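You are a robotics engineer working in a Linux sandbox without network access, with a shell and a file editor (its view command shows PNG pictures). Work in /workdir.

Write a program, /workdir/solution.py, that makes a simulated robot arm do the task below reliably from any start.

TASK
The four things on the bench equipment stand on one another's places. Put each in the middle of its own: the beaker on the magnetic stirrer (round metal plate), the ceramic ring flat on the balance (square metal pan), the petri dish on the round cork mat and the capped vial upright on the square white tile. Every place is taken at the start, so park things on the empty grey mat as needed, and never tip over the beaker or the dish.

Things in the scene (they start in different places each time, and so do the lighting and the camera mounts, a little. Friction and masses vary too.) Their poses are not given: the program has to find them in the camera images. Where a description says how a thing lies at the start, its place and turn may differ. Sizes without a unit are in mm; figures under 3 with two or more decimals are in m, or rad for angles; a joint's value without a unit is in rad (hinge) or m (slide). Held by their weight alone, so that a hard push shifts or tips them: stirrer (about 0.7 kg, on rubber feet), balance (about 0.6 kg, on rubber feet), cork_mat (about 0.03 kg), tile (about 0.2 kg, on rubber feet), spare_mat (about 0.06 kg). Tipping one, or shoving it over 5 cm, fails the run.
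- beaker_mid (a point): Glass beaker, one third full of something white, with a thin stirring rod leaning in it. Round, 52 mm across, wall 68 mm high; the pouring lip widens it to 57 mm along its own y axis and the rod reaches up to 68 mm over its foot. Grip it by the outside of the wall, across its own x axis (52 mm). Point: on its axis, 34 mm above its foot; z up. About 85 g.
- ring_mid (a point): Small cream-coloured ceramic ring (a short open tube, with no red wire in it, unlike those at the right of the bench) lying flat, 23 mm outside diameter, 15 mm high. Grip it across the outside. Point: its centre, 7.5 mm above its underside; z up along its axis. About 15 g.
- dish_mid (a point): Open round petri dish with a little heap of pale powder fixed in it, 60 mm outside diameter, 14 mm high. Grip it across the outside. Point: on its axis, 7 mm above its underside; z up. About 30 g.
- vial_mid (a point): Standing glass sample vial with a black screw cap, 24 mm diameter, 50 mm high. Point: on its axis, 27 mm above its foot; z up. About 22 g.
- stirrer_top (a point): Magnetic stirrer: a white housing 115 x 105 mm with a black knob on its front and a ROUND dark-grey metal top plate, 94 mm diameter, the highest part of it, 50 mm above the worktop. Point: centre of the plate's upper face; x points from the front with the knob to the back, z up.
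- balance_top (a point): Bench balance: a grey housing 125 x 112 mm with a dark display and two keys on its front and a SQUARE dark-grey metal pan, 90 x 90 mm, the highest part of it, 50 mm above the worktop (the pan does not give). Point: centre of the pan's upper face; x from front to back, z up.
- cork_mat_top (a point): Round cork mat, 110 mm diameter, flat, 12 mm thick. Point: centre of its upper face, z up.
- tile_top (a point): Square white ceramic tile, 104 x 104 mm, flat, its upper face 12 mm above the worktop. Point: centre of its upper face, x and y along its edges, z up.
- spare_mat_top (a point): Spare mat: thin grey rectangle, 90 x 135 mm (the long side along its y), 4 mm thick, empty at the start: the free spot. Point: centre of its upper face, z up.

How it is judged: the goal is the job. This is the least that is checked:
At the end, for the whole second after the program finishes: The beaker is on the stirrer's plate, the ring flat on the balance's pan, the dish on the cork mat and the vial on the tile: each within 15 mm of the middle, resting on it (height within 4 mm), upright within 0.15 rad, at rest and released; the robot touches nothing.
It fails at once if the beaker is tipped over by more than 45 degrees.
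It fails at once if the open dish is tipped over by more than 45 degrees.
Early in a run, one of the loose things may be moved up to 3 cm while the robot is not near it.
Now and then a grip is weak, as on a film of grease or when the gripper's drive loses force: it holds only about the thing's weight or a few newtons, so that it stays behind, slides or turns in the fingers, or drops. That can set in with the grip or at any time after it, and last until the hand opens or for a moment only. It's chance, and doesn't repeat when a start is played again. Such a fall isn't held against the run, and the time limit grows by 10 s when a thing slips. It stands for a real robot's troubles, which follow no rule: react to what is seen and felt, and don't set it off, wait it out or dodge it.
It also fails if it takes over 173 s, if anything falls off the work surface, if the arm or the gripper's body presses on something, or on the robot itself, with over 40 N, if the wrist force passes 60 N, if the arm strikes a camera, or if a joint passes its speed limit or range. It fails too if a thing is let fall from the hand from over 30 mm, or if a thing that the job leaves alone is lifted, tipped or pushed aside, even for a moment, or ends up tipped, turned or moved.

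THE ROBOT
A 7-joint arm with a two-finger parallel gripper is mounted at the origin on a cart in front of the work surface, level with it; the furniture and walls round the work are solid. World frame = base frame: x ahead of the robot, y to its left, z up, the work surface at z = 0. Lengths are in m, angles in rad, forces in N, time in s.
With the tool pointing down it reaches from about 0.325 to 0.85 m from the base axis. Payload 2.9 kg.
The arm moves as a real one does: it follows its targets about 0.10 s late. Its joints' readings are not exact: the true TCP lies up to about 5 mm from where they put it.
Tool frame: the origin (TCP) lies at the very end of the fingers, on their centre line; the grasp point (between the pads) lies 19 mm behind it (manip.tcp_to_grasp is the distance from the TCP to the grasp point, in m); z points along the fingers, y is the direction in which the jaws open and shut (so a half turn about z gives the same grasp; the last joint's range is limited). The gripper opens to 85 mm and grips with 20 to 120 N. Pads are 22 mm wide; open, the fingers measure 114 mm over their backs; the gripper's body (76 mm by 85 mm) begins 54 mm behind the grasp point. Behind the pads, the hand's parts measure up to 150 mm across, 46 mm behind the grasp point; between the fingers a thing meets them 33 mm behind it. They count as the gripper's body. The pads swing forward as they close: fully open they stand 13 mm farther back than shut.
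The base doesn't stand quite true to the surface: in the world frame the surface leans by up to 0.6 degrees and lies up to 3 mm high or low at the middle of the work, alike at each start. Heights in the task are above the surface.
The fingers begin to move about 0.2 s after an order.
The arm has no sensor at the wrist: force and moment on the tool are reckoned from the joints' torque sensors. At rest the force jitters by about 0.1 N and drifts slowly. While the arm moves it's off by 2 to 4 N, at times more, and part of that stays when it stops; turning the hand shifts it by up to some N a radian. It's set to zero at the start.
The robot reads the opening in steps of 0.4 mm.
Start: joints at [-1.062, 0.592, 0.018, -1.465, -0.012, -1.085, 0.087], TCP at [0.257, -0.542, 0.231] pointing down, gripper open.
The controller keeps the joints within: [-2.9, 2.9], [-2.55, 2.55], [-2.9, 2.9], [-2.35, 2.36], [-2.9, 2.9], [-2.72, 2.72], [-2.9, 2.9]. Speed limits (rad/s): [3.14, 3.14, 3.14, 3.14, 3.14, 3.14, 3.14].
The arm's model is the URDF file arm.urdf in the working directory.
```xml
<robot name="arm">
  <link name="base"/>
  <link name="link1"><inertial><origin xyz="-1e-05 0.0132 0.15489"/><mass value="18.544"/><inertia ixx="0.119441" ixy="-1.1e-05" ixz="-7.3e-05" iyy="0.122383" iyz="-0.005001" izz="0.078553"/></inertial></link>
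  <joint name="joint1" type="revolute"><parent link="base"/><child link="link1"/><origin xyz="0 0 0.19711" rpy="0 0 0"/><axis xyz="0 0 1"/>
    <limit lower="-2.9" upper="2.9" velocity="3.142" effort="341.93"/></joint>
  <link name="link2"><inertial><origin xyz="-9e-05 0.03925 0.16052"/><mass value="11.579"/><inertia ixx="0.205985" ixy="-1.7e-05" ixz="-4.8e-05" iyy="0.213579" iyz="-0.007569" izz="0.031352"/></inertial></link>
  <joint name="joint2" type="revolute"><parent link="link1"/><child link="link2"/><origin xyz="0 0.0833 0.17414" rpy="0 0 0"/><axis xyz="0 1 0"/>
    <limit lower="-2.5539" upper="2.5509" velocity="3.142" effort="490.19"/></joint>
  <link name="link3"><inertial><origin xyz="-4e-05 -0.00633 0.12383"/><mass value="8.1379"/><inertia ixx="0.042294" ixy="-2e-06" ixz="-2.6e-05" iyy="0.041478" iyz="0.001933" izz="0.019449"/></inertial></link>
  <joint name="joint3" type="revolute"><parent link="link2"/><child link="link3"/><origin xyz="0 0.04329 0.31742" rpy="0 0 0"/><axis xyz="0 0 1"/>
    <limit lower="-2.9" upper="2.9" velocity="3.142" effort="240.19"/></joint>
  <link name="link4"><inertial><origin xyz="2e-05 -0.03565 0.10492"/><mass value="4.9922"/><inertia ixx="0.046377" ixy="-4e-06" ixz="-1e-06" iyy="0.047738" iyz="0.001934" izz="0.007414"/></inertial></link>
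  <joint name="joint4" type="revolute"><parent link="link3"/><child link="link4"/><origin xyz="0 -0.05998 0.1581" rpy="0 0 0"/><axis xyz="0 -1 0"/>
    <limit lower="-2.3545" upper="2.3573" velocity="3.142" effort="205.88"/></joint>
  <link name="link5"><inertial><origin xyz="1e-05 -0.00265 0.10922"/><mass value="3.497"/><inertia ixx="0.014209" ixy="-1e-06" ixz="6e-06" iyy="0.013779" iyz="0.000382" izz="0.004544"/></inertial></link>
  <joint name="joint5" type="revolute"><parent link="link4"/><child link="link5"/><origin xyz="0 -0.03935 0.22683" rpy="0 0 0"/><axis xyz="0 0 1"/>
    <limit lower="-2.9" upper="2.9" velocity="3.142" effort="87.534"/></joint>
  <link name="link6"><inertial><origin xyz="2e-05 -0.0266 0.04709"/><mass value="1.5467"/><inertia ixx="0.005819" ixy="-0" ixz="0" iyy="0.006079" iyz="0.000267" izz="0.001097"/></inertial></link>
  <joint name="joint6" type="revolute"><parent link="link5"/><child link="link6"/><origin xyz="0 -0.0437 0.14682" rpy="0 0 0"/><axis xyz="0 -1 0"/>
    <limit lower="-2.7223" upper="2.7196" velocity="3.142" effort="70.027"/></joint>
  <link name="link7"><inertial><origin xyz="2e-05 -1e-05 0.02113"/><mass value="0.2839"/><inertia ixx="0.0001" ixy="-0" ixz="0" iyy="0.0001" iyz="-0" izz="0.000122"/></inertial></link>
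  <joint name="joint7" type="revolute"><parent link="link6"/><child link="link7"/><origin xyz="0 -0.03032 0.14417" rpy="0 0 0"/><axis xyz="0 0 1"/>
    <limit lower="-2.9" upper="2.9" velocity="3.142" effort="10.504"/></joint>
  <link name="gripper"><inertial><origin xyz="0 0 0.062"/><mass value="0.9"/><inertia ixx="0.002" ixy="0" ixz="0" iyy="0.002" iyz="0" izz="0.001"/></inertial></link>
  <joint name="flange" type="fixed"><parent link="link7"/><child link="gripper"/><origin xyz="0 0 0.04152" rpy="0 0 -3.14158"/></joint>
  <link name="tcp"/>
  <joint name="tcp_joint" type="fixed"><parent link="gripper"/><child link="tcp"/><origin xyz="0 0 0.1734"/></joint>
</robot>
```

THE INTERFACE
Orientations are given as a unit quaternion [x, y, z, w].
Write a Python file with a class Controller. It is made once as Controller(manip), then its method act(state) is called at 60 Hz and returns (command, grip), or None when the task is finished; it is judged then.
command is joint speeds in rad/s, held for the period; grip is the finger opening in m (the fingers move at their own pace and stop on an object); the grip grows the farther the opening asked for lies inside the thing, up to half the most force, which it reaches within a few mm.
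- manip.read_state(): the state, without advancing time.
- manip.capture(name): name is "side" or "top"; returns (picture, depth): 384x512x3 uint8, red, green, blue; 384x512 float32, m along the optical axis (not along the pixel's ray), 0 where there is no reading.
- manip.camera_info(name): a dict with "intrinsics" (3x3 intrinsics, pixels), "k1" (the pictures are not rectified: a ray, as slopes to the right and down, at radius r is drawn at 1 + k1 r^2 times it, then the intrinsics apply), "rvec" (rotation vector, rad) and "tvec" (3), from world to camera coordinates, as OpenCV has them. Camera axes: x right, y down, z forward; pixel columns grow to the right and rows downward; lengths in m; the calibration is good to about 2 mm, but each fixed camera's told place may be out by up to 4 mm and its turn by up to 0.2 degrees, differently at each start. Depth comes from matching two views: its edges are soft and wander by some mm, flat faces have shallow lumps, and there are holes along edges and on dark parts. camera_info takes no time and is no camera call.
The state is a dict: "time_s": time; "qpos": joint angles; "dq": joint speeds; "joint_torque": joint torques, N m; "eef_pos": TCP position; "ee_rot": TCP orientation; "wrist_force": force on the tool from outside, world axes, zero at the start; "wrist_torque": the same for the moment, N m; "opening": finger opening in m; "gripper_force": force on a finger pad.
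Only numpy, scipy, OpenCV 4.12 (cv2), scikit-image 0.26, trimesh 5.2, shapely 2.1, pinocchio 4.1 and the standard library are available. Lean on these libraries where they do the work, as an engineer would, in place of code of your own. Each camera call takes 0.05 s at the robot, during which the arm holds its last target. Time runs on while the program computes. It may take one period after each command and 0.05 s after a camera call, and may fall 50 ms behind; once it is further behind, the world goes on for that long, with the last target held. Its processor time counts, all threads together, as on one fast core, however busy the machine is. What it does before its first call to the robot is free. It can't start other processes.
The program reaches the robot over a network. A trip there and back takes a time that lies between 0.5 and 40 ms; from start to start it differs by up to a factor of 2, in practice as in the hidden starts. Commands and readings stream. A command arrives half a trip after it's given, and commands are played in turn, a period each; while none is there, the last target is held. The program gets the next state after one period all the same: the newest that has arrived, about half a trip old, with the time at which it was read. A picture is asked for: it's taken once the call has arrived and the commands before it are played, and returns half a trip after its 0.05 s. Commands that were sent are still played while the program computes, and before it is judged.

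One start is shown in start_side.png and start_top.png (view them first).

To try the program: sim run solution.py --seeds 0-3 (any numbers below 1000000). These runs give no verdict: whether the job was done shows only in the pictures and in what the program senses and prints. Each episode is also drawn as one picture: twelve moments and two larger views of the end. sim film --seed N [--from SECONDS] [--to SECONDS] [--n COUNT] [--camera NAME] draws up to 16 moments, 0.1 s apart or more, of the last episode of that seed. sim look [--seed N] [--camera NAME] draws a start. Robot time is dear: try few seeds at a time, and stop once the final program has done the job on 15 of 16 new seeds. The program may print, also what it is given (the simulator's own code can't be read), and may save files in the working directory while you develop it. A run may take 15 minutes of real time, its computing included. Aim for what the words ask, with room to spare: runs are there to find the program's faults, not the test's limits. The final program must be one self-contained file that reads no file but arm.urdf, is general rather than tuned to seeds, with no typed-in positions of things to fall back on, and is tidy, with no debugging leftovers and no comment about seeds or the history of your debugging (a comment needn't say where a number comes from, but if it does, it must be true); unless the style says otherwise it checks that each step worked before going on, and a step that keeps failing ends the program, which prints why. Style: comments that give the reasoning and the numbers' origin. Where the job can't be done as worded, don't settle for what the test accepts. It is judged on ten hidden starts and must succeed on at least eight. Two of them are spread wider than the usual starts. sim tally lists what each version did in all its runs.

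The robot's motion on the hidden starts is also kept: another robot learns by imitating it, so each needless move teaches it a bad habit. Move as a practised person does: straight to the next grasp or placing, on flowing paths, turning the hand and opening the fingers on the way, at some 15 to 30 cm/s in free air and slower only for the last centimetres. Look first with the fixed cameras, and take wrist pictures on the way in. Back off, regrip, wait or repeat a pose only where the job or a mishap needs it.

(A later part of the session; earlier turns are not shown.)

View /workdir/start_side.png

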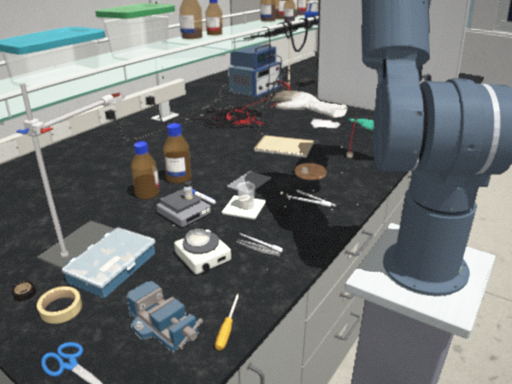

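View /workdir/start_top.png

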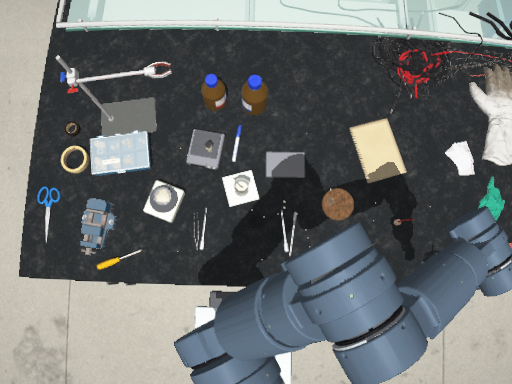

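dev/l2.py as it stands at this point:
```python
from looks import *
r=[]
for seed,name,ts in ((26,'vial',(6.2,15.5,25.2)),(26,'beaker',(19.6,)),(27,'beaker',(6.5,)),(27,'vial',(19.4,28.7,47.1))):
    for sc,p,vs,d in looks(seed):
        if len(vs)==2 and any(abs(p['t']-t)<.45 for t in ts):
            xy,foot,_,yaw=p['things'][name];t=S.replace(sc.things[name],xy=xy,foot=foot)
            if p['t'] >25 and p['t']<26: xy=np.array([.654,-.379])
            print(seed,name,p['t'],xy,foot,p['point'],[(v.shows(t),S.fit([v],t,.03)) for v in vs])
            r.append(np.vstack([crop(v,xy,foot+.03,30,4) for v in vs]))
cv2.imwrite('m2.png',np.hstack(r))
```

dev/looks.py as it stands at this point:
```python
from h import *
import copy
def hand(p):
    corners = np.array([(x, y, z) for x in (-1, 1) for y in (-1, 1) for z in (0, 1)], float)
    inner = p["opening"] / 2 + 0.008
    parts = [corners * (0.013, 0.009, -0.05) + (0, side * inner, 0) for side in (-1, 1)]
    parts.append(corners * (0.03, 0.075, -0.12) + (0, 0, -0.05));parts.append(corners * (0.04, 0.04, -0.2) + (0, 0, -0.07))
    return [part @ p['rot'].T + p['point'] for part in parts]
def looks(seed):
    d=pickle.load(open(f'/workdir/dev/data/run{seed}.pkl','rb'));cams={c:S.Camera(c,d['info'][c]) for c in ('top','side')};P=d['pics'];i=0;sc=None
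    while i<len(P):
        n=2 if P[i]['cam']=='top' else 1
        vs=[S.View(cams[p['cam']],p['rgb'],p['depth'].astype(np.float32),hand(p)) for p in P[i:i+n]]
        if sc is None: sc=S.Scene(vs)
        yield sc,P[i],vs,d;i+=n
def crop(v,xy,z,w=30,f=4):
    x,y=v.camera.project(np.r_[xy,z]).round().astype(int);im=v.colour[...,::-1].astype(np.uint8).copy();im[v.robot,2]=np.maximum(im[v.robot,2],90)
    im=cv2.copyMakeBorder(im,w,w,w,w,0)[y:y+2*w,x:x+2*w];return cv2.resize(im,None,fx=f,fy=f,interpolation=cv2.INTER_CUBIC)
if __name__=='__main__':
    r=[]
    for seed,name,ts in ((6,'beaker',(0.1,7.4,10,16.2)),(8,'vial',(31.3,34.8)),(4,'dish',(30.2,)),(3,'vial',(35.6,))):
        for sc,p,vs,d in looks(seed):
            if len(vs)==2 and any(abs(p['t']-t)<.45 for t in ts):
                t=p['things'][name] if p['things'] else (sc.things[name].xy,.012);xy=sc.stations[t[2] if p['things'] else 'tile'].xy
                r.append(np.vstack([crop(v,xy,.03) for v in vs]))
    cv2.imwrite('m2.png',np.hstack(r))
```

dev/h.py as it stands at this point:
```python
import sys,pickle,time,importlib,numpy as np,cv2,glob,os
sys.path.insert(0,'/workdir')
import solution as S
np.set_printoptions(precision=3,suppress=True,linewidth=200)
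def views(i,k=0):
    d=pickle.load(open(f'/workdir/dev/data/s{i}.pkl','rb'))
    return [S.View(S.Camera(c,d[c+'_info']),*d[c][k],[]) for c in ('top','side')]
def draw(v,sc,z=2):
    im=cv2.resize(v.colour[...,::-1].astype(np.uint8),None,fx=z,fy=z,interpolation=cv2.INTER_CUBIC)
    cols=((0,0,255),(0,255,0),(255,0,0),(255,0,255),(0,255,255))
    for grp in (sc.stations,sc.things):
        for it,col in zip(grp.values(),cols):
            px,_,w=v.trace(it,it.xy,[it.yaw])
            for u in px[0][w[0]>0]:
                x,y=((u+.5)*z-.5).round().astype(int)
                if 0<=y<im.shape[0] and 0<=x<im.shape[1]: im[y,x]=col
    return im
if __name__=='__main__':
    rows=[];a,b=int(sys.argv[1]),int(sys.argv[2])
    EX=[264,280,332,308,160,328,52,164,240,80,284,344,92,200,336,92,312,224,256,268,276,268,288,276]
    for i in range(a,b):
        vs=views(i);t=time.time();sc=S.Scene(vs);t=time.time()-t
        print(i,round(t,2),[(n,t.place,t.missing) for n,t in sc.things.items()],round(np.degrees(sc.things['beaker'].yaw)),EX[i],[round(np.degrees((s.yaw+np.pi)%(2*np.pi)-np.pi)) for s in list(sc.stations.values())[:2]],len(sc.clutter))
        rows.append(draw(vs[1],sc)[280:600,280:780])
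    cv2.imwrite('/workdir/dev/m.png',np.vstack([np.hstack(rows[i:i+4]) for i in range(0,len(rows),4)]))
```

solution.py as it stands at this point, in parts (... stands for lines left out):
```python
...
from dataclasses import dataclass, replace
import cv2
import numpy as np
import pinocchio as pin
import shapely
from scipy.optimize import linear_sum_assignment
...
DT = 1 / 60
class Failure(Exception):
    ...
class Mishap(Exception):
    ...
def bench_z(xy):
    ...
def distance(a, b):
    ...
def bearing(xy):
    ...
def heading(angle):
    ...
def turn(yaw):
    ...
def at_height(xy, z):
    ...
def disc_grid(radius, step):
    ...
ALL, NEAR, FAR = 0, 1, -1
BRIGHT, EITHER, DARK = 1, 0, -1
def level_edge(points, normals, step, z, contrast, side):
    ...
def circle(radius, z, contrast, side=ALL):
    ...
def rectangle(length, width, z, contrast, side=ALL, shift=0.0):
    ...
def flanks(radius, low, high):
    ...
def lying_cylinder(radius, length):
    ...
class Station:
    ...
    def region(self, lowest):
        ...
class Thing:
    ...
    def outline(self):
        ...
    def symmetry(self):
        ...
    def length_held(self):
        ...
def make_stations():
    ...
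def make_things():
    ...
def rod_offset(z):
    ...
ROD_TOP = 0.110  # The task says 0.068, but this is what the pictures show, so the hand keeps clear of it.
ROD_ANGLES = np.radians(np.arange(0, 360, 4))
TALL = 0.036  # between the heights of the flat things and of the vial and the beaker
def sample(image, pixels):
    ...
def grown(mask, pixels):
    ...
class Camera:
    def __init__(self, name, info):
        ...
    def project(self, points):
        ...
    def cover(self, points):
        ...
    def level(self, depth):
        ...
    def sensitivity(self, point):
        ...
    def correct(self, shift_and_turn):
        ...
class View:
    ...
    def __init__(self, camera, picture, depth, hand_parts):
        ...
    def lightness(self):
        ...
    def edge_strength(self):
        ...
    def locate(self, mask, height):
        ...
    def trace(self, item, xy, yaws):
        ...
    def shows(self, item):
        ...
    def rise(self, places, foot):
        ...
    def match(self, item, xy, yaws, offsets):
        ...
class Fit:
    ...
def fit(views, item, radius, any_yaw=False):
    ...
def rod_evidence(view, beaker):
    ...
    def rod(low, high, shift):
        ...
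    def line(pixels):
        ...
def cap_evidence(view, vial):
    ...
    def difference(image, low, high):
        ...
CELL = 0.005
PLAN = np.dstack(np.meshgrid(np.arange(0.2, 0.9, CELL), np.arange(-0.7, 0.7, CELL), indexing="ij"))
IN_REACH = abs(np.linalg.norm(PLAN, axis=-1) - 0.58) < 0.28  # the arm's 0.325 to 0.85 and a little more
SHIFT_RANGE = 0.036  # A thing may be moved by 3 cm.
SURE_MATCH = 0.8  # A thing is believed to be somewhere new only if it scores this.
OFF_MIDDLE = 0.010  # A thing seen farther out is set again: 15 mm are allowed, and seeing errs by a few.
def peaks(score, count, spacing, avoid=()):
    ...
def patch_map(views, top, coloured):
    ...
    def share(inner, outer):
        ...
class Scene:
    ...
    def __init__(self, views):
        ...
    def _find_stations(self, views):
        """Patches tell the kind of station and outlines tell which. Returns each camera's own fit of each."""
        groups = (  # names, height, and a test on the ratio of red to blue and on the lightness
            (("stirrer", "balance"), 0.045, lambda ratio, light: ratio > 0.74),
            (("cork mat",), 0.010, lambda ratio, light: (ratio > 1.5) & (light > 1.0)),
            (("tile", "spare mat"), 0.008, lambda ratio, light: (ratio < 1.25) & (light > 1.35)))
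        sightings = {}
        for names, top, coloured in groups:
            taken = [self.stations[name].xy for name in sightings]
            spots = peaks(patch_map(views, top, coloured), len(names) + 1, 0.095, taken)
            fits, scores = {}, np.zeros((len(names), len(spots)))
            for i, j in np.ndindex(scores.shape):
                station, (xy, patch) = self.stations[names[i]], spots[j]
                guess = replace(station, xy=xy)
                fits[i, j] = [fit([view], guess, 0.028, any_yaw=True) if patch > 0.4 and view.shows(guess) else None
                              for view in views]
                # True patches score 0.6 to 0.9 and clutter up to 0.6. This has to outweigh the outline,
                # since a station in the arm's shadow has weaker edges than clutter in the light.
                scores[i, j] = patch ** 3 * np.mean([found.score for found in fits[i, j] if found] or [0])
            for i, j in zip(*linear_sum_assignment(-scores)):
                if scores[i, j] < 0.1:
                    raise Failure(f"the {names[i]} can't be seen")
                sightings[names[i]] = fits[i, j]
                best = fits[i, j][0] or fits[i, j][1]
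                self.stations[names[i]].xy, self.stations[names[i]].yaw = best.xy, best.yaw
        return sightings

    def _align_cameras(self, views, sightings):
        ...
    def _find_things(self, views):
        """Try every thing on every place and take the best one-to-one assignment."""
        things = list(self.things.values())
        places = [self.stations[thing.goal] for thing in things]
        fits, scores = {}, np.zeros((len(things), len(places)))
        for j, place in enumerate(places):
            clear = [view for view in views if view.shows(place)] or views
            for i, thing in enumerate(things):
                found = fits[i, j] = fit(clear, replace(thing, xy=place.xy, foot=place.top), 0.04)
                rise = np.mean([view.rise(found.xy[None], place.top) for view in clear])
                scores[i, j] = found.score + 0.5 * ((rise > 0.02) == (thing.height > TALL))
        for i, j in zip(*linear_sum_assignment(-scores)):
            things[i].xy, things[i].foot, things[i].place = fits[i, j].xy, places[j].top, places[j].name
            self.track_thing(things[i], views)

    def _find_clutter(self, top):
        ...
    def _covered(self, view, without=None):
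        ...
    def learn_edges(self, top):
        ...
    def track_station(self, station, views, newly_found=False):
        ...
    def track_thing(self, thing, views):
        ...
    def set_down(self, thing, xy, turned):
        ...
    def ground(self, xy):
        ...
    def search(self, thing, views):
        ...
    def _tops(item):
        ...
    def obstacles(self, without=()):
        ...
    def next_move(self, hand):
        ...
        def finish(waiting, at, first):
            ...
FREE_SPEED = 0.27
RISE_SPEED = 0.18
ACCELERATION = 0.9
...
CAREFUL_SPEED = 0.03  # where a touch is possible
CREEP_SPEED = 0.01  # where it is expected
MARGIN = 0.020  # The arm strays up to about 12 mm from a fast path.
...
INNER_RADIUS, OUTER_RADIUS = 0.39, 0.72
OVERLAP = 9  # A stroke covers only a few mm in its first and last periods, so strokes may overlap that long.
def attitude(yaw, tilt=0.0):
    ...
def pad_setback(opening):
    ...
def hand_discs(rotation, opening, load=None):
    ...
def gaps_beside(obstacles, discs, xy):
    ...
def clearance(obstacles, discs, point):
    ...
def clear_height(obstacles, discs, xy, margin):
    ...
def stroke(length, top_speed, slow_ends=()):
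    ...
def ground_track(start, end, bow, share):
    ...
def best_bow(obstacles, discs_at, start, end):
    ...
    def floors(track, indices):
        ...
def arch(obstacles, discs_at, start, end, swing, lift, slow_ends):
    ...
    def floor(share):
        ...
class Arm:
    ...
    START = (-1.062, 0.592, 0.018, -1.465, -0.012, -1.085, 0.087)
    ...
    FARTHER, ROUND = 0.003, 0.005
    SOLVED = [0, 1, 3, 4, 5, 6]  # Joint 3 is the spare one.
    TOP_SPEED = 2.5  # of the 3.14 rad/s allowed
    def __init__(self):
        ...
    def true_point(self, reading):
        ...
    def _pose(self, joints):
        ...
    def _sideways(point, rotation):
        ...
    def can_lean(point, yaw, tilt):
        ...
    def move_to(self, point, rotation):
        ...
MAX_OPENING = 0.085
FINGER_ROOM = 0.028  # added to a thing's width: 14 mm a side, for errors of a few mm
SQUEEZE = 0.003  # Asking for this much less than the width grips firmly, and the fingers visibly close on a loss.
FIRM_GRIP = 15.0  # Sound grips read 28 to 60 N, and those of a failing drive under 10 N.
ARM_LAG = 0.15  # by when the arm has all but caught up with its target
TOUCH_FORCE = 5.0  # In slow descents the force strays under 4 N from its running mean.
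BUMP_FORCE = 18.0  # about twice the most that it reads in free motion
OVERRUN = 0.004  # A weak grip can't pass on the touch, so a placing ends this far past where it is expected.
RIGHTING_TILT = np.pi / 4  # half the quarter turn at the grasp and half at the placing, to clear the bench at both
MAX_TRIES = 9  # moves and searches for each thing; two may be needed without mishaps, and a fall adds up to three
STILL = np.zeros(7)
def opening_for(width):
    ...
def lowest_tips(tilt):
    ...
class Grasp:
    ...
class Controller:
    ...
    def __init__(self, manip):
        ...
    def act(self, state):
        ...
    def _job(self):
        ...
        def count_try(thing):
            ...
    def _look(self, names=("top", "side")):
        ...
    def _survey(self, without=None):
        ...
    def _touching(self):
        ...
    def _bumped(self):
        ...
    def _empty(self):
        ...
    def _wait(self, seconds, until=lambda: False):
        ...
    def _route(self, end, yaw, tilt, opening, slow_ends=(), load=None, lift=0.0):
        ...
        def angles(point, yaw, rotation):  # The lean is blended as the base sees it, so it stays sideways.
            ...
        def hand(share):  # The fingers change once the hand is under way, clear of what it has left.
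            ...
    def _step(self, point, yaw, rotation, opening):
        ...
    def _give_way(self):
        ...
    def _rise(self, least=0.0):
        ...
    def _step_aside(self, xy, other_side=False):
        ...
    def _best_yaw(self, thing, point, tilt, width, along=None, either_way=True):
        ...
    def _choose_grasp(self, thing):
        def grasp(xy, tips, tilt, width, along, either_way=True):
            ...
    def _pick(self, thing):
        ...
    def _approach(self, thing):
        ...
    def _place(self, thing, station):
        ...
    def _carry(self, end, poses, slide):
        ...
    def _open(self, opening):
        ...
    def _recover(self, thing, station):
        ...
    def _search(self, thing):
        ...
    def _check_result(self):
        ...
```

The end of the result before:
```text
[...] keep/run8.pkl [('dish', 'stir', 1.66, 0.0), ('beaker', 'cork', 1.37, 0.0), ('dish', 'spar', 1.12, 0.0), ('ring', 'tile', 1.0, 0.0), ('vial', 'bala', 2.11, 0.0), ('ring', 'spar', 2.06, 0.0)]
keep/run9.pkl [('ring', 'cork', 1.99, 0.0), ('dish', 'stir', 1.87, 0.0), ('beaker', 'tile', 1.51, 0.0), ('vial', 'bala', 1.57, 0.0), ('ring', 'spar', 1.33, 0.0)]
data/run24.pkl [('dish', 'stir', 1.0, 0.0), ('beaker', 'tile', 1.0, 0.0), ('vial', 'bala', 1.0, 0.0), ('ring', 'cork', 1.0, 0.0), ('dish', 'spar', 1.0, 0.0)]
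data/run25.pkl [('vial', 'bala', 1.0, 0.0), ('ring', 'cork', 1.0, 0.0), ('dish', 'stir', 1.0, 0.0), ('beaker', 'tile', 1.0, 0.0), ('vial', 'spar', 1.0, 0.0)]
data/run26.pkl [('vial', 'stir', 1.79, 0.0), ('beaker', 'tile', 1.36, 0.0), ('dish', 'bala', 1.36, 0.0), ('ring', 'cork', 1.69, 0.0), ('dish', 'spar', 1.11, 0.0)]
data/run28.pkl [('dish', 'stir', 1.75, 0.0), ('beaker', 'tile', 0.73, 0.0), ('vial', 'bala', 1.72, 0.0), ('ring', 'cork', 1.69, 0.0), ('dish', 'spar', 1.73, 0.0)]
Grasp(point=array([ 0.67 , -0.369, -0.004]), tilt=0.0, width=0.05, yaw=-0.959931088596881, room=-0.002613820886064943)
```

```bash
cd /workdir/dev; sed -i "s#def looks(seed):#def looks(seed,dir='data'):#; s#/workdir/dev/data/run{seed}#/workdir/dev/{dir}/run{seed}#" looks.py; cat > sh.py <<'E'
from looks import *
rng=np.random.default_rng(0);R=[]
for dir,seed in [('keep',i) for i in range(10)]+[('data',i) for i in (24,25)]:
    for sc,p,vs,d in looks(seed,dir):
        if not p['things']: continue
        for n,(xy,foot,place,yaw) in p['things'].items():
            dist=S.distance(xy,p['point'])
            if len(vs)==1 and dist>.05 or len(vs)==2 and dist<.05: continue
            if len(vs)==1 and p['opening']<sc.things[n].width: continue
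            t=S.replace(sc.things[n],xy=xy,foot=foot)
            for k in range(5):
                sh=np.zeros(2) if k==0 else rng.uniform(.012,.03)*S.heading(rng.uniform(0,7));g=S.replace(t,xy=xy+sh);v=[v for v in vs if v.shows(g)]
                if not v: R.append((seed,p['t'],n,place,len(vs),k,0,0,0,0,0,''));continue
                h,f=S.fit(v,g,0),S.fit(v,g,S.SHIFT_RANGE)
                R.append((seed,p['t'],n,place,len(vs),k,h.score,f.score,S.distance(h.xy,xy),S.distance(f.xy,xy),1,''.join(x.camera.name[0] for x in v)))
pickle.dump(R,open('sh.pkl','wb'))
E
python3 sh.py; cat > sh2.py <<'E'
import pickle,numpy as np,collections
R=pickle.load(open('sh.pkl','rb'))
for a,b,c,m in ((.8,1.3,1.25,.2),(.6,1.3,1.25,.2),(.6,1.2,1.5,.2),(.5,1.3,1.25,.2),(.5,1.5,1.25,.2),(.6,1.15,1.6,.2)):
    C=collections.Counter();bad=[]
    for r in R:
        seed,t,n,pl,nv,k,h,f,eh,ef,ok,v=r
        if not ok: C[nv,k>0,'hid']+=1;continue
        mv=h<c and f>max(a,b*h);sc,e=(f,ef) if mv else (h,eh)
        res='miss' if sc<m else 'ok' if e<.011 else 'WRONG';C[nv,k>0,res]+=1
        if res!='ok' and (k==0 or nv==1): bad.append((seed,round(t),n,pl,v,k,round(h,2),round(f,2),round(eh*1e3),round(ef*1e3),res))
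    print(a,b,c,sorted(C.items()))
    if a==.8 or b==1.15: print(*bad,sep='\n')
E
python3 sh2.py
```

```text
0.8 1.3 1.25 [((1, False, 'hid'), 2), ((1, False, 'ok'), 66), ((1, True, 'WRONG'), 11), ((1, True, 'hid'), 11), ((1, True, 'miss'), 7), ((1, True, 'ok'), 243), ((2, False, 'WRONG'), 2), ((2, False, 'hid'), 1), ((2, False, 'miss'), 1), ((2, False, 'ok'), 440), ((2, True, 'WRONG'), 39), ((2, True, 'hid'), 3), ((2, True, 'miss'), 40), ((2, True, 'ok'), 1694)]
(0, 3, 'ring', 'tile', 's', 1, 0.1, 0.76, 26, 2, 'miss')
(0, 3, 'ring', 'tile', 's', 3, 0.39, 1.47, 27, 62, 'WRONG')
(0, 3, 'ring', 'tile', 's', 4, 0.23, 0.76, 20, 2, 'WRONG')
(2, 2, 'ring', 'tile', 's', 4, 1.3, 1.42, 25, 1, 'WRONG')
(2, 11, 'ring', 'spare mat', 's', 0, 0.9, 1.6, 6, 11, 'WRONG')
(3, 15, 'ring', 'spare mat', 's', 1, 1.37, 1.65, 25, 1, 'WRONG')
(3, 26, 'beaker', 'tile', 's', 2, 0.2, 0.8, 19, 3, 'miss')
(3, 26, 'beaker', 'tile', 's', 3, 0.18, 0.8, 22, 3, 'miss')
(3, 26, 'beaker', 'tile', 's', 4, 0.14, 0.8, 15, 3, 'miss')
(5, 2, 'dish', 'stirrer', 's', 3, 1.46, 1.77, 11, 4, 'WRONG')
(6, 3, 'dish', 'balance', 's', 3, 1.51, 2.04, 11, 2, 'WRONG')
(6, 9, 'ring', 'cork mat', 's', 2, 1.28, 1.98, 27, 3, 'WRONG')
(6, 19, 'beaker', 'tile', 'ts', 0, 0.02, 0.76, 1, 42, 'miss')
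(6, 21, 'beaker', 'tile', 's', 3, 0.02, 0.75, 22, 4, 'miss')
(6, 21, 'beaker', 'tile', 's', 4, 0.07, 0.75, 24, 3, 'miss')
(8, 14, 'dish', 'spare mat', 's', 1, 0.65, 1.11, 12, 13, 'WRONG')
(8, 14, 'dish', 'spare mat', 's', 4, 0.57, 1.11, 15, 13, 'WRONG')
(8, 19, 'ring', 'tile', 's', 1, 0.01, 0.77, 21, 3, 'miss')
(8, 19, 'ring', 'tile', 's', 2, 0.25, 0.94, 27, 50, 'WRONG')
(8, 19, 'ring', 'tile', 's', 3, 0.76, 0.94, 29, 50, 'WRONG')
(8, 35, 'vial', 'tile', 'ts', 0, 0.0, 1.96, 4, 23, 'WRONG')
0.6 1.3 1.25 [((1, False, 'hid'), 2), ((1, False, 'ok'), 66), ((1, True, 'WRONG'), 10), ((1, True, 'hid'), 11), ((1, True, 'ok'), 251), ((2, False, 'WRONG'), 4), ((2, False, 'hid'), 1), ((2, False, 'ok'), 439), ((2, True, 'WRONG'), 29), ((2, True, 'hid'), 3), ((2, True, 'miss'), 6), ((2, True, 'ok'), 1738)]
0.6 1.2 1.5 [((1, False, 'hid'), 2), ((1, False, 'ok'), 66), ((1, True, 'WRONG'), 7), ((1, True, 'hid'), 11), ((1, True, 'ok'), 254), ((2, False, 'WRONG'), 4), ((2, False, 'hid'), 1), ((2, False, 'ok'), 439), ((2, True, 'WRONG'), 21), ((2, True, 'hid'), 3), ((2, True, 'miss'), 6), ((2, True, 'ok'), 1746)]
0.5 1.3 1.25 [((1, False, 'hid'), 2), ((1, False, 'ok'), 66), ((1, True, 'WRONG'), 10), ((1, True, 'hid'), 11), ((1, True, 'ok'), 251), ((2, False, 'WRONG'), 4), ((2, False, 'hid'), 1), ((2, False, 'ok'), 439), ((2, True, 'WRONG'), 29), ((2, True, 'hid'), 3), ((2, True, 'miss'), 6), ((2, True, 'ok'), 1738)]
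0.5 1.5 1.25 [((1, False, 'hid'), 2), ((1, False, 'ok'), 66), ((1, True, 'WRONG'), 16), ((1, True, 'hid'), 11), ((1, True, 'ok'), 245), ((2, False, 'WRONG'), 4), ((2, False, 'hid'), 1), ((2, False, 'ok'), 439), ((2, True, 'WRONG'), 35), ((2, True, 'hid'), 3), ((2, True, 'miss'), 6), ((2, True, 'ok'), 1732)]
0.6 1.15 1.6 [((1, False, 'hid'), 2), ((1, False, 'ok'), 66), ((1, True, 'WRONG'), 6), ((1, True, 'hid'), 11), ((1, True, 'ok'), 255), ((2, False, 'WRONG'), 4), ((2, False, 'hid'), 1), ((2, False, 'ok'), 439), ((2, True, 'WRONG'), 21), ((2, True, 'hid'), 3), ((2, True, 'miss'), 6), ((2, True, 'ok'), 1746)]
(0, 3, 'ring', 'tile', 's', 3, 0.39, 1.47, 27, 62, 'WRONG')
(2, 2, 'ring', 'tile', 's', 4, 1.3, 1.42, 25, 1, 'WRONG')
(2, 11, 'ring', 'spare mat', 's', 0, 0.9, 1.6, 6, 11, 'WRONG')
(6, 10, 'beaker', 'tile', 'ts', 0, 0.43, 0.78, 1, 26, 'WRONG')
(6, 19, 'beaker', 'tile', 'ts', 0, 0.02, 0.76, 1, 42, 'WRONG')
(8, 14, 'dish', 'spare mat', 's', 1, 0.65, 1.11, 12, 13, 'WRONG')
(8, 14, 'dish', 'spare mat', 's', 4, 0.57, 1.11, 15, 13, 'WRONG')
(8, 19, 'ring', 'tile', 's', 2, 0.25, 0.94, 27, 50, 'WRONG')
(8, 19, 'ring', 'tile', 's', 3, 0.76, 0.94, 29, 50, 'WRONG')
(8, 35, 'vial', 'tile', 'ts', 0, 0.0, 1.96, 4, 23, 'WRONG')
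```

```bash
cd /workdir/dev; cat > l2.py <<'E'
from looks import *
r=[]
for seed,name,ts in ((6,'beaker',(10,19)),(8,'vial',(35,)),(0,'ring',(3,)),(8,'ring',(19,)),(2,'ring',(2,11))):
    for sc,p,vs,d in looks(seed,'keep'):
        if p['things'] and (len(vs)==2)==(name!='ring' or p['t']>10.4 and seed==2) and any(abs(p['t']-t)<=.5 for t in ts):
            xy,foot,_,yaw=p['things'][name];t=S.replace(sc.things[name],xy=xy,foot=foot)
            print(seed,name,p['t'],xy,foot,p['point'],[(bool(v.shows(t)),round(S.fit([v],t,0).score,2),v.rise(xy[None],foot),S.fit([v],t,.036).xy-xy) for v in vs])
            r.append(np.vstack([crop(v,xy,foot+.02,30,4) for v in (vs*2)[:2]]))
cv2.imwrite('m2.png',np.hstack(r))
E
python3 l2.py
```

View /workdir/dev/m2.png

```text
6 beaker 10.0167 [0.594 0.06 ] 0.012 [0.64  0.21  0.012] [(True, 0.52, array([0.047], dtype=float32), array([0.001, 0.001])), (True, 0.44, array([0.054], dtype=float32), array([-0.018,  0.019]))]
6 beaker 19.0917 [0.548 0.049] 0.012 [0.64  0.234 0.007] [(True, 0.03, array([-0.001], dtype=float32), array([0.041, 0.008])), (True, 0.01, array([-0.008], dtype=float32), array([0.029, 0.03 ]))]
8 vial 34.7667 [0.456 0.017] 0.012 [0.469 0.303 0.051] [(True, 0.0, array([-0.001], dtype=float32), array([-0.022, -0.008])), (True, 0.01, array([-0.018], dtype=float32), array([-0.021, -0.009]))]
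0 ring 3.1417 [ 0.622 -0.081] 0.012 [ 0.62  -0.084  0.044] [(True, 0.76, array([0.002], dtype=float32), array([0.002, 0.001]))]
8 ring 19.3833 [0.43  0.035] 0.012 [0.433 0.037 0.044] [(False, 0.77, array([0.054], dtype=float32), array([0.029, 0.001]))]
2 ring 2.3167 [ 0.518 -0.311] 0.012 [ 0.515 -0.314  0.044] [(True, 1.41, array([-0.008], dtype=float32), array([0.001, 0.   ]))]
2 ring 10.5333 [0.503 0.301] 0.004 [ 0.681 -0.131  0.061] [(False, 0.0, array([0.705], dtype=float32), array([-0.01 ,  0.028])), (True, 0.9, array([0.006], dtype=float32), array([0.007, 0.009]))]
```

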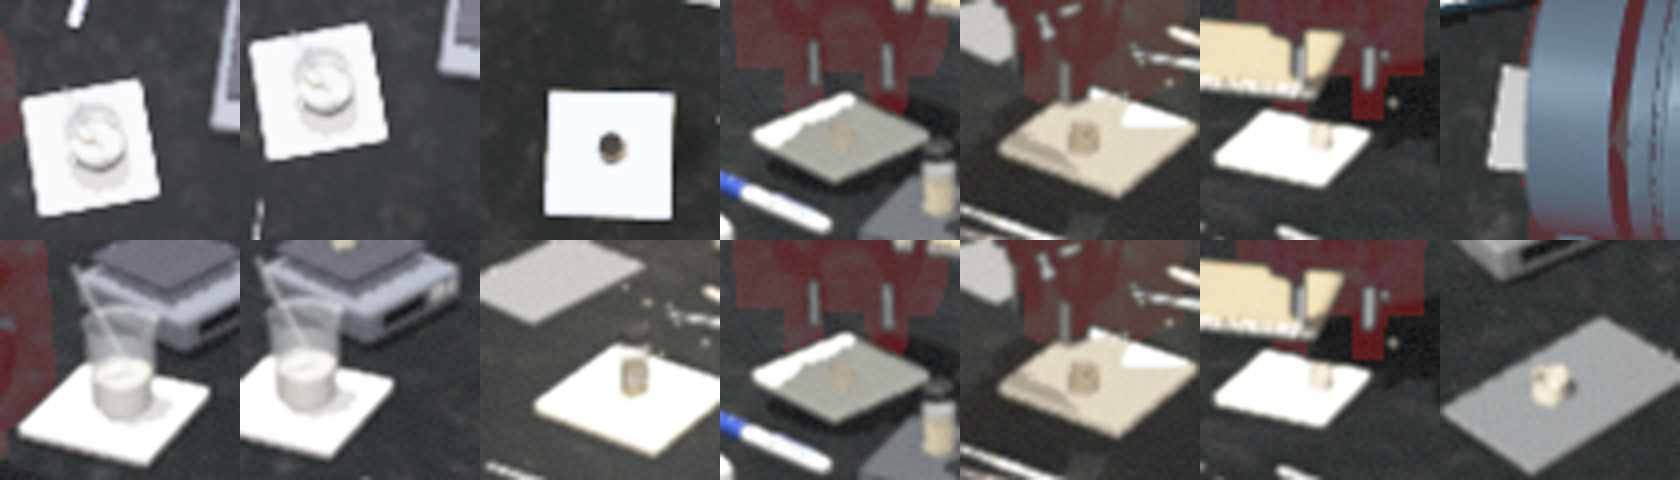

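```bash
cd /workdir/dev; sim --help 2>&1 | head -30; cat > w.py <<'E'
from h import *
import itertools
O={}
for i in range(24):
    vs=views(i);sc=S.Scene(vs)
    for n,t in sc.things.items(): O.setdefault(n,[]).append((t.xy-sc.stations[t.place].xy)*1e3)
    th=list(sc.things.values());pl=[sc.stations[t.goal] for t in th];out=[]
    for rad in (.04,.05):
        M=np.zeros((4,4));E=[]
        for j,p in enumerate(pl):
            clear=[v for v in vs if v.shows(p)] or vs
            for k,t in enumerate(th):
                f=S.fit(clear,S.replace(t,xy=p.xy,foot=p.top),rad);rise=np.mean([v.rise(f.xy[None],p.top) for v in clear]);M[k,j]=f.score+.5*((rise>.02)==(t.height>S.TALL))
                if t.place==p.name and S.distance(f.xy,t.xy)>.004:E.append((t.name,p.name,round(S.distance(f.xy,t.xy)*1e3),len(clear)))
        tot=sorted(sum(M[k,p[k]] for k in range(4)) for p in itertools.permutations(range(4)));out.append((round(tot[-1]-tot[-2],2),E))
    print(i,out,[round(t.match,1) for t in th])
for n,o in O.items(): o=np.array(o);print(n,abs(o).max(0),np.sort(np.hypot(*o.T))[[0,6,12,18,-2,-1]])
E
python3 w.py
```

```text
usage: sim [-h] {run,look,film,tally} ...

positional arguments:
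  {run,look,film,tally}

options:
  -h, --help            show this help message and exit
0 [(np.float64(1.74), []), (np.float64(1.74), [])] [1.9, 1.2, 1.9, 1.5]
1 [(np.float64(2.04), []), (np.float64(2.04), [])] [1.8, 1.5, 2.0, 1.8]
2 [(np.float64(1.51), []), (np.float64(1.51), [])] [1.7, 1.4, 1.9, 1.6]
3 [(np.float64(1.92), []), (np.float64(1.92), [])] [1.2, 1.9, 2.0, 1.5]
4 [(np.float64(1.85), []), (np.float64(1.85), [])] [1.0, 1.8, 1.7, 1.6]
5 [(np.float64(1.25), []), (np.float64(1.25), [])] [1.9, 1.6, 1.8, 1.3]
6 [(np.float64(1.33), []), (np.float64(1.33), [])] [0.8, 1.9, 1.9, 1.5]
7 [(np.float64(1.73), []), (np.float64(1.73), [])] [1.2, 1.9, 1.8, 1.3]
8 [(np.float64(1.4), []), (np.float64(1.4), [])] [1.9, 1.2, 1.8, 1.8]
9 [(np.float64(1.85), []), (np.float64(1.85), [])] [1.2, 1.7, 1.8, 1.6]
10 [(np.float64(2.44), []), (np.float64(2.44), [])] [1.0, 1.8, 2.0, 1.5]
11 [(np.float64(1.63), []), (np.float64(1.63), [])] [0.8, 2.3, 1.8, 1.6]
12 [(np.float64(1.65), []), (np.float64(1.65), [])] [1.4, 1.6, 1.8, 1.5]
13 [(np.float64(1.75), []), (np.float64(1.75), [])] [1.0, 1.7, 1.8, 1.5]
14 [(np.float64(1.8), []), (np.float64(1.8), [])] [0.9, 1.9, 2.1, 1.7]
15 [(np.float64(1.98), []), (np.float64(1.98), [])] [2.0, 1.6, 1.7, 1.6]
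16 [(np.float64(1.81), []), (np.float64(1.81), [])] [2.1, 1.4, 1.8, 1.5]
17 [(np.float64(1.85), []), (np.float64(1.85), [])] [1.7, 1.5, 2.0, 1.8]
18 [(np.float64(1.64), []), (np.float64(1.64), [])] [2.2, 1.4, 1.9, 1.5]
19 [(np.float64(0.99), []), (np.float64(0.99), [])] [0.9, 1.8, 1.7, 1.5]
20 [(np.float64(1.84), []), (np.float64(1.84), [])] [1.4, 1.6, 1.9, 1.3]
21 [(np.float64(1.93), []), (np.float64(1.93), [])] [1.2, 1.8, 2.0, 1.5]
22 [(np.float64(1.29), []), (np.float64(1.29), [])] [0.9, 1.5, 1.7, 1.5]
23 [(np.float64(1.91), [('beaker', 'cork mat', 5, 1)]), (np.float64(1.91), [('beaker', 'cork mat', 5, 1)])] [1.4, 1.3, 2.2, 1.7]
beaker [12.7 14. ] [ 0.894  5.116  8.205 10.382 14.176 14.361]
ring [30.  33.4] [10.04  17.367 24.41  25.357 31.468 34.105]
dish [9.1 9.6] [ 0.9    2.927  5.824  8.472 10.108 10.4  ]
vial [18.9 20. ] [ 3.225 11.648 15.227 19.612 22.438 23.273]
```

```bash
cd /workdir; sed -i 's/foot=place.top), 0.04)/foot=place.top), 0.048)/' solution.py; cd dev; cat > w2.py <<'E'
from h import *
rng=np.random.default_rng(0);bad=0;n=0
for i in range(24):
    d=pickle.load(open(f'data/s{i}.pkl','rb'));ref=S.Scene(views(i))
    for k in range(4):
        g=rng.choice([.7,.8,1.15,1.25])*np.array([1+(c:=rng.choice([-.06,.06])),1,1-c])
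        vs=[S.View(S.Camera(c,d[c+'_info']),np.clip(d[c][0][0]*g+rng.normal(0,1.5,(384,512,3)),0,255).astype(np.uint8),d[c][0][1],[]) for c in ('top','side')];n+=1
        try:
            sc=S.Scene(vs);e={k:round(S.distance(a[k].xy,b[k].xy)*1e3) for a,b in ((sc.things,ref.things),(sc.stations,ref.stations)) for k in a if S.distance(a[k].xy,b[k].xy)>.005}
            if e or any(t.missing for t in sc.things.values()): print(i,g,e);bad+=1
        except S.Failure as f: print(i,g,f);bad+=1
print(bad,n)
E
python3 w2.py
```

```text
0 [1.175 1.25  1.325] {'ring': 59}
2 [1.175 1.25  1.325] {'ring': 25}
2 [1.175 1.25  1.325] {'ring': 27}
4 [1.325 1.25  1.175] {'ring': 25}
7 [1.175 1.25  1.325] the cork mat can't be seen
9 [1.081 1.15  1.219] the cork mat can't be seen
12 [1.081 1.15  1.219] the cork mat can't be seen
12 [1.081 1.15  1.219] the cork mat can't be seen
15 [1.175 1.25  1.325] the cork mat can't be seen
22 [1.325 1.25  1.175] {'ring': 67}
10 96
```

```bash
cd /workdir/dev; cat > w3.py <<'E'
from h import *
np.set_printoptions(precision=2)
for i in range(24):
    vs=views(i);sc=S.Scene(vs);o=[]
    for v in vs:
        b=v.colour[(abs(v.height)<.01)&(v.lightness()[...,1]<1.3)];b=np.median(b[:,0]/(b[:,2]+1));r=[b]
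        for st in sc.stations.values():
            c=S.sample(v.colour,v.camera.project(S.at_height(st.xy+.043*S.heading(np.arange(0,6.2,.2)),st.top))[None])[0];r.append(np.median(c[:,0]/(c[:,2]+1)) if v.shows(st) else np.nan)
        o.append(np.array(r))
    print(i,*o)
E
python3 w3.py
```

```text
0 [0.91 0.93 0.92 1.98 1.   0.94] [0.92 0.94 0.93 1.73 1.   0.94]
1 [0.95 0.94 0.93  nan 1.   0.98] [0.98 0.96 0.97 1.67 1.   1.01]
2 [0.93 0.91 0.89 2.02 1.   1.  ] [0.92 0.89 0.88 1.77 1.   0.97]
3 [0.9  0.92 0.91 1.94 1.   0.97] [0.95 0.95 0.95 1.72 1.   0.97]
4 [0.9  0.93 0.92 1.97 0.98 0.93] [0.97 0.98 0.96 1.77 1.   0.97]
5 [0.94 0.96 0.96 1.84 0.98 1.02] [1.   1.   1.   1.5  1.   1.04]
6 [0.91  nan 0.9  1.93 0.99 0.91] [0.9  0.91 0.91 1.71 1.   0.9 ]
7 [0.92 0.91 0.9  1.87 1.   0.94] [0.94 0.92 0.93 1.62 1.   0.94]
8 [0.96 0.98 0.98 1.92 0.98 1.01] [1.02 1.05 1.02 1.75 1.   1.04]
9 [0.91 0.89 0.9  1.82 0.99  nan] [0.97 0.94 0.94 1.6  1.   1.  ]
10 [0.93 0.96 0.94 1.92  nan 0.99] [1.02 1.02 1.   1.75 1.   1.04]
11 [0.9  0.92 0.9   nan 1.   0.91] [0.96 0.97 0.97 1.83 1.02 0.93]
12 [0.9  0.9  0.89 1.79 0.99  nan] [0.92 0.92 0.91 1.48 1.   0.93]
13 [0.93 0.91 0.9  1.83 1.   0.95] [0.93 0.95 0.91 1.63 1.   0.95]
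14 [0.93 0.96  nan 2.   1.   0.95] [0.97 0.99 0.97 1.74 1.   0.97]
15 [0.95 0.94  nan 1.91 0.99 0.98] [0.94 0.94 0.94 1.61 1.   0.98]
16 [0.9  0.93 0.93 1.92 0.99 0.96] [0.95 0.97 0.97 1.67 1.   0.99]
17 [1.   0.97 0.98 1.96 0.99 1.04] [1.02 1.01 1.02 1.72 1.   1.06]
18 [0.92 0.95 0.93 2.   1.   0.97] [0.95 0.97 0.96 1.79 1.   0.99]
19 [0.92  nan 0.93 1.93 1.   0.98] [0.94 0.95 0.95 1.71 1.   0.98]
20 [0.93 0.94 0.94 1.93 1.   0.95] [0.93 0.95 0.95 1.74 1.   0.96]
21 [0.91 0.9  0.89 1.85 0.99 0.97] [0.92 0.92 0.91 1.51 1.   0.99]
22 [0.93 0.92 0.92  nan 0.99 0.98] [1.   0.97 0.97 1.83 1.   1.  ]
23 [0.93 0.96 0.94  nan 1.01 1.04] [1.   0.99 1.01 2.   1.05 1.09]
```

```bash
cd /workdir; sed -i 's/(ratio > 1.5) & (light > 1.0)/(ratio > 1.28) \& (light > 1.0)/' solution.py; grep -n "ratio > 1.28" solution.py; cd dev; python3 w2.py; cat > w4.py <<'E'
from h import *
np.set_printoptions(precision=2)
import scipy.optimize as so
L=[]
def lsa(m): L.append(-m);return so.linear_sum_assignment(m)
S.linear_sum_assignment=lsa
pk=S.peaks;PP=[]
def peaks(*a):
    r=pk(*a);PP.append(np.array([x[1] for x in r]));return r
S.peaks=peaks
for i in range(24):
    L.clear();PP.clear();sc=S.Scene(views(i));print(i,*PP,'|',*[' '.join(map(str,m)) +' ;' for m in L[:3]])
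E
python3 w4.py
```

```text
494:            (("cork mat",), 0.010, lambda ratio, light: (ratio > 1.28) & (light > 1.0)),
0 [1.175 1.25  1.325] {'ring': 58}
2 [1.175 1.25  1.325] {'ring': 25}
2 [1.175 1.25  1.325] {'ring': 27}
4 [1.325 1.25  1.175] {'ring': 25}
22 [1.325 1.25  1.175] {'ring': 68}
5 96
0 [0.8  0.69 0.54] [0.77 0.28] [0.84 0.67 0.44] | [1.29 0.46 0.22] [1.11 0.63 0.23] ; [1.35 0.  ] ; [1.79 0.51 0.13] [1.01 0.78 0.15] ;
1 [0.89 0.87 0.61] [0.79 0.33] [0.87 0.74 0.5 ] | [1.23 1.62 0.31] [1.55 1.32 0.31] ; [1.22 0.  ] ; [2.03 0.59 0.17] [1.21 1.01 0.21] ;
2 [0.77 0.73 0.56] [0.79 0.32] [0.84 0.79 0.45] | [0.72 0.93 0.25] [0.92 0.75 0.26] ; [1.43 0.  ] ; [1.77 0.88 0.13] [1.14 1.39 0.15] ;
3 [0.85 0.84 0.59] [0.87 0.3 ] [0.82 0.78 0.41] | [1.08 1.48 0.28] [1.41 1.22 0.28] ; [1.79 0.  ] ; [1.   1.42 0.1 ] [1.45 0.79 0.12] ;
4 [0.83 0.8  0.56] [0.9  0.33] [0.84 0.76 0.53] | [1.   1.24 0.24] [1.22 1.01 0.25] ; [2.35 0.  ] ; [1.78 0.76 0.3 ] [0.88 1.18 0.29] ;
5 [0.87 0.81 0.56] [0.83 0.28] [0.89 0.78 0.48] | [1.58 0.91 0.24] [1.31 1.13 0.24] ; [1.79 0.  ] ; [2.16 0.86 0.16] [1.09 1.44 0.19] ;
6 [0.84 0.74 0.56] [0.9  0.28] [0.83 0.79 0.56] | [0.97 0.8  0.25] [1.22 0.68 0.25] ; [2.28 0.  ] ; [1.64 0.86 0.35] [0.92 1.41 0.32] ;
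7 [0.83 0.81 0.6 ] [0.91 0.28] [0.78 0.75 0.63] | [1.44 0.86 0.28] [1.21 1.17 0.3 ] ; [2.4 0. ] ; [0.85 1.21 0.49] [1.36 0.71 0.47] ;
8 [0.88 0.85 0.59] [0.83 0.48] [0.9  0.8  0.43] | [1.49 0.99 0.27] [1.29 1.33 0.28] ; [1.71 0.14] ; [2.18 0.93 0.12] [1.14 1.44 0.14] ;
9 [0.81 0.7  0.52] [0.87 0.27] [0.79 0.7  0.51] | [1.32 0.59 0.19] [1.01 0.74 0.2 ] ; [2.11 0.  ] ; [0.88 1.   0.18] [1.3  0.52 0.23] ;
10 [0.82 0.81 0.57] [0.88 0.49] [0.74 0.69 0.46] | [0.85 1.23 0.23] [1.12 1.03 0.24] ; [2.1  0.17] ; [0.65 0.81 0.14] [1.09 0.53 0.17] ;
11 [0.84 0.79 0.53] [0.86 0.51] [0.8  0.71 0.47] | [1.33 0.74 0.21] [1.13 0.84 0.21] ; [1.67 0.18] ; [0.85 1.01 0.15] [1.38 0.55 0.16] ;
12 [0.86 0.83 0.58] [0.92 0.27] [0.82 0.74 0.38] | [1.17 1.48 0.27] [1.38 1.25 0.28] ; [2.5 0. ] ; [1.01 1.18 0.  ] [1.33 0.7  0.  ] ;
13 [0.84 0.83 0.55] [0.89 0.28] [0.81 0.77 0.47] | [1.46 0.91 0.22] [1.2  1.14 0.22] ; [2.23 0.  ] ; [0.93 1.31 0.15] [1.49 0.71 0.18] ;
14 [0.89 0.84 0.61] [0.94 0.36] [0.78 0.78 0.48] | [1.73 0.58 0.3 ] [1.39 0.64 0.31] ; [2.69 0.  ] ; [0.89 1.39 0.15] [1.33 0.76 0.2 ] ;
15 [0.85 0.76 0.59] [0.79 0.28] [0.92 0.76 0.47] | [1.54 0.52 0.26] [1.27 0.72 0.27] ; [1.48 0.  ] ; [2.34 0.81 0.2 ] [1.15 1.26 0.2 ] ;
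16 [0.87 0.75 0.59] [0.79 0.31] [0.9  0.8  0.45] | [1.66 0.64 0.27] [1.41 0.83 0.28] ; [1.52 0.  ] ; [2.21 0.98 0.12] [1.27 1.46 0.15] ;
17 [0.88 0.87 0.58] [0.77 0.47] [0.86 0.82 0.5 ] | [1.69 0.85 0.26] [1.41 1.1  0.27] ; [1.32 0.15] ; [1.87 0.96 0.17] [1.1  1.51 0.21] ;
18 [0.86 0.81 0.6 ] [0.75 0.35] [0.92 0.77 0.46] | [1.01 1.29 0.28] [1.28 1.1  0.29] ; [1.25 0.  ] ; [2.41 0.81 0.12] [1.24 1.28 0.17] ;
19 [0.85 0.77 0.6 ] [0.93 0.32] [0.79 0.78 0.5 ] | [0.99 0.78 0.29] [1.22 0.69 0.29] ; [2.52 0.  ] ; [1.42 0.83 0.18] [0.77 1.34 0.2 ] ;
20 [0.89 0.82 0.57] [0.83 0.29] [0.85 0.76 0.48] | [1.59 0.65 0.26] [1.37 0.83 0.28] ; [1.53 0.  ] ; [1.77 0.68 0.15] [1.14 0.93 0.21] ;
21 [0.84 0.8  0.54] [0.91 0.27] [0.74 0.74 0.48] | [1.53 0.85 0.22] [1.21 1.03 0.22] ; [2.39 0.  ] ; [1.15 0.69 0.  ] [0.67 1.11 0.18] ;
22 [0.83 0.82 0.58] [0.87 0.28] [0.82 0.76 0.46] | [0.9  1.34 0.26] [1.15 1.09 0.27] ; [1.68 0.  ] ; [1.61 0.76 0.15] [0.89 1.21 0.17] ;
23 [0.87 0.84 0.57] [0.69 0.49] [0.9  0.78 0.47] | [1.01 1.35 0.24] [1.24 1.13 0.21] ; [0.79 0.15] ; [2.28 0.83 0.14] [1.19 1.33 0.18] ;
```

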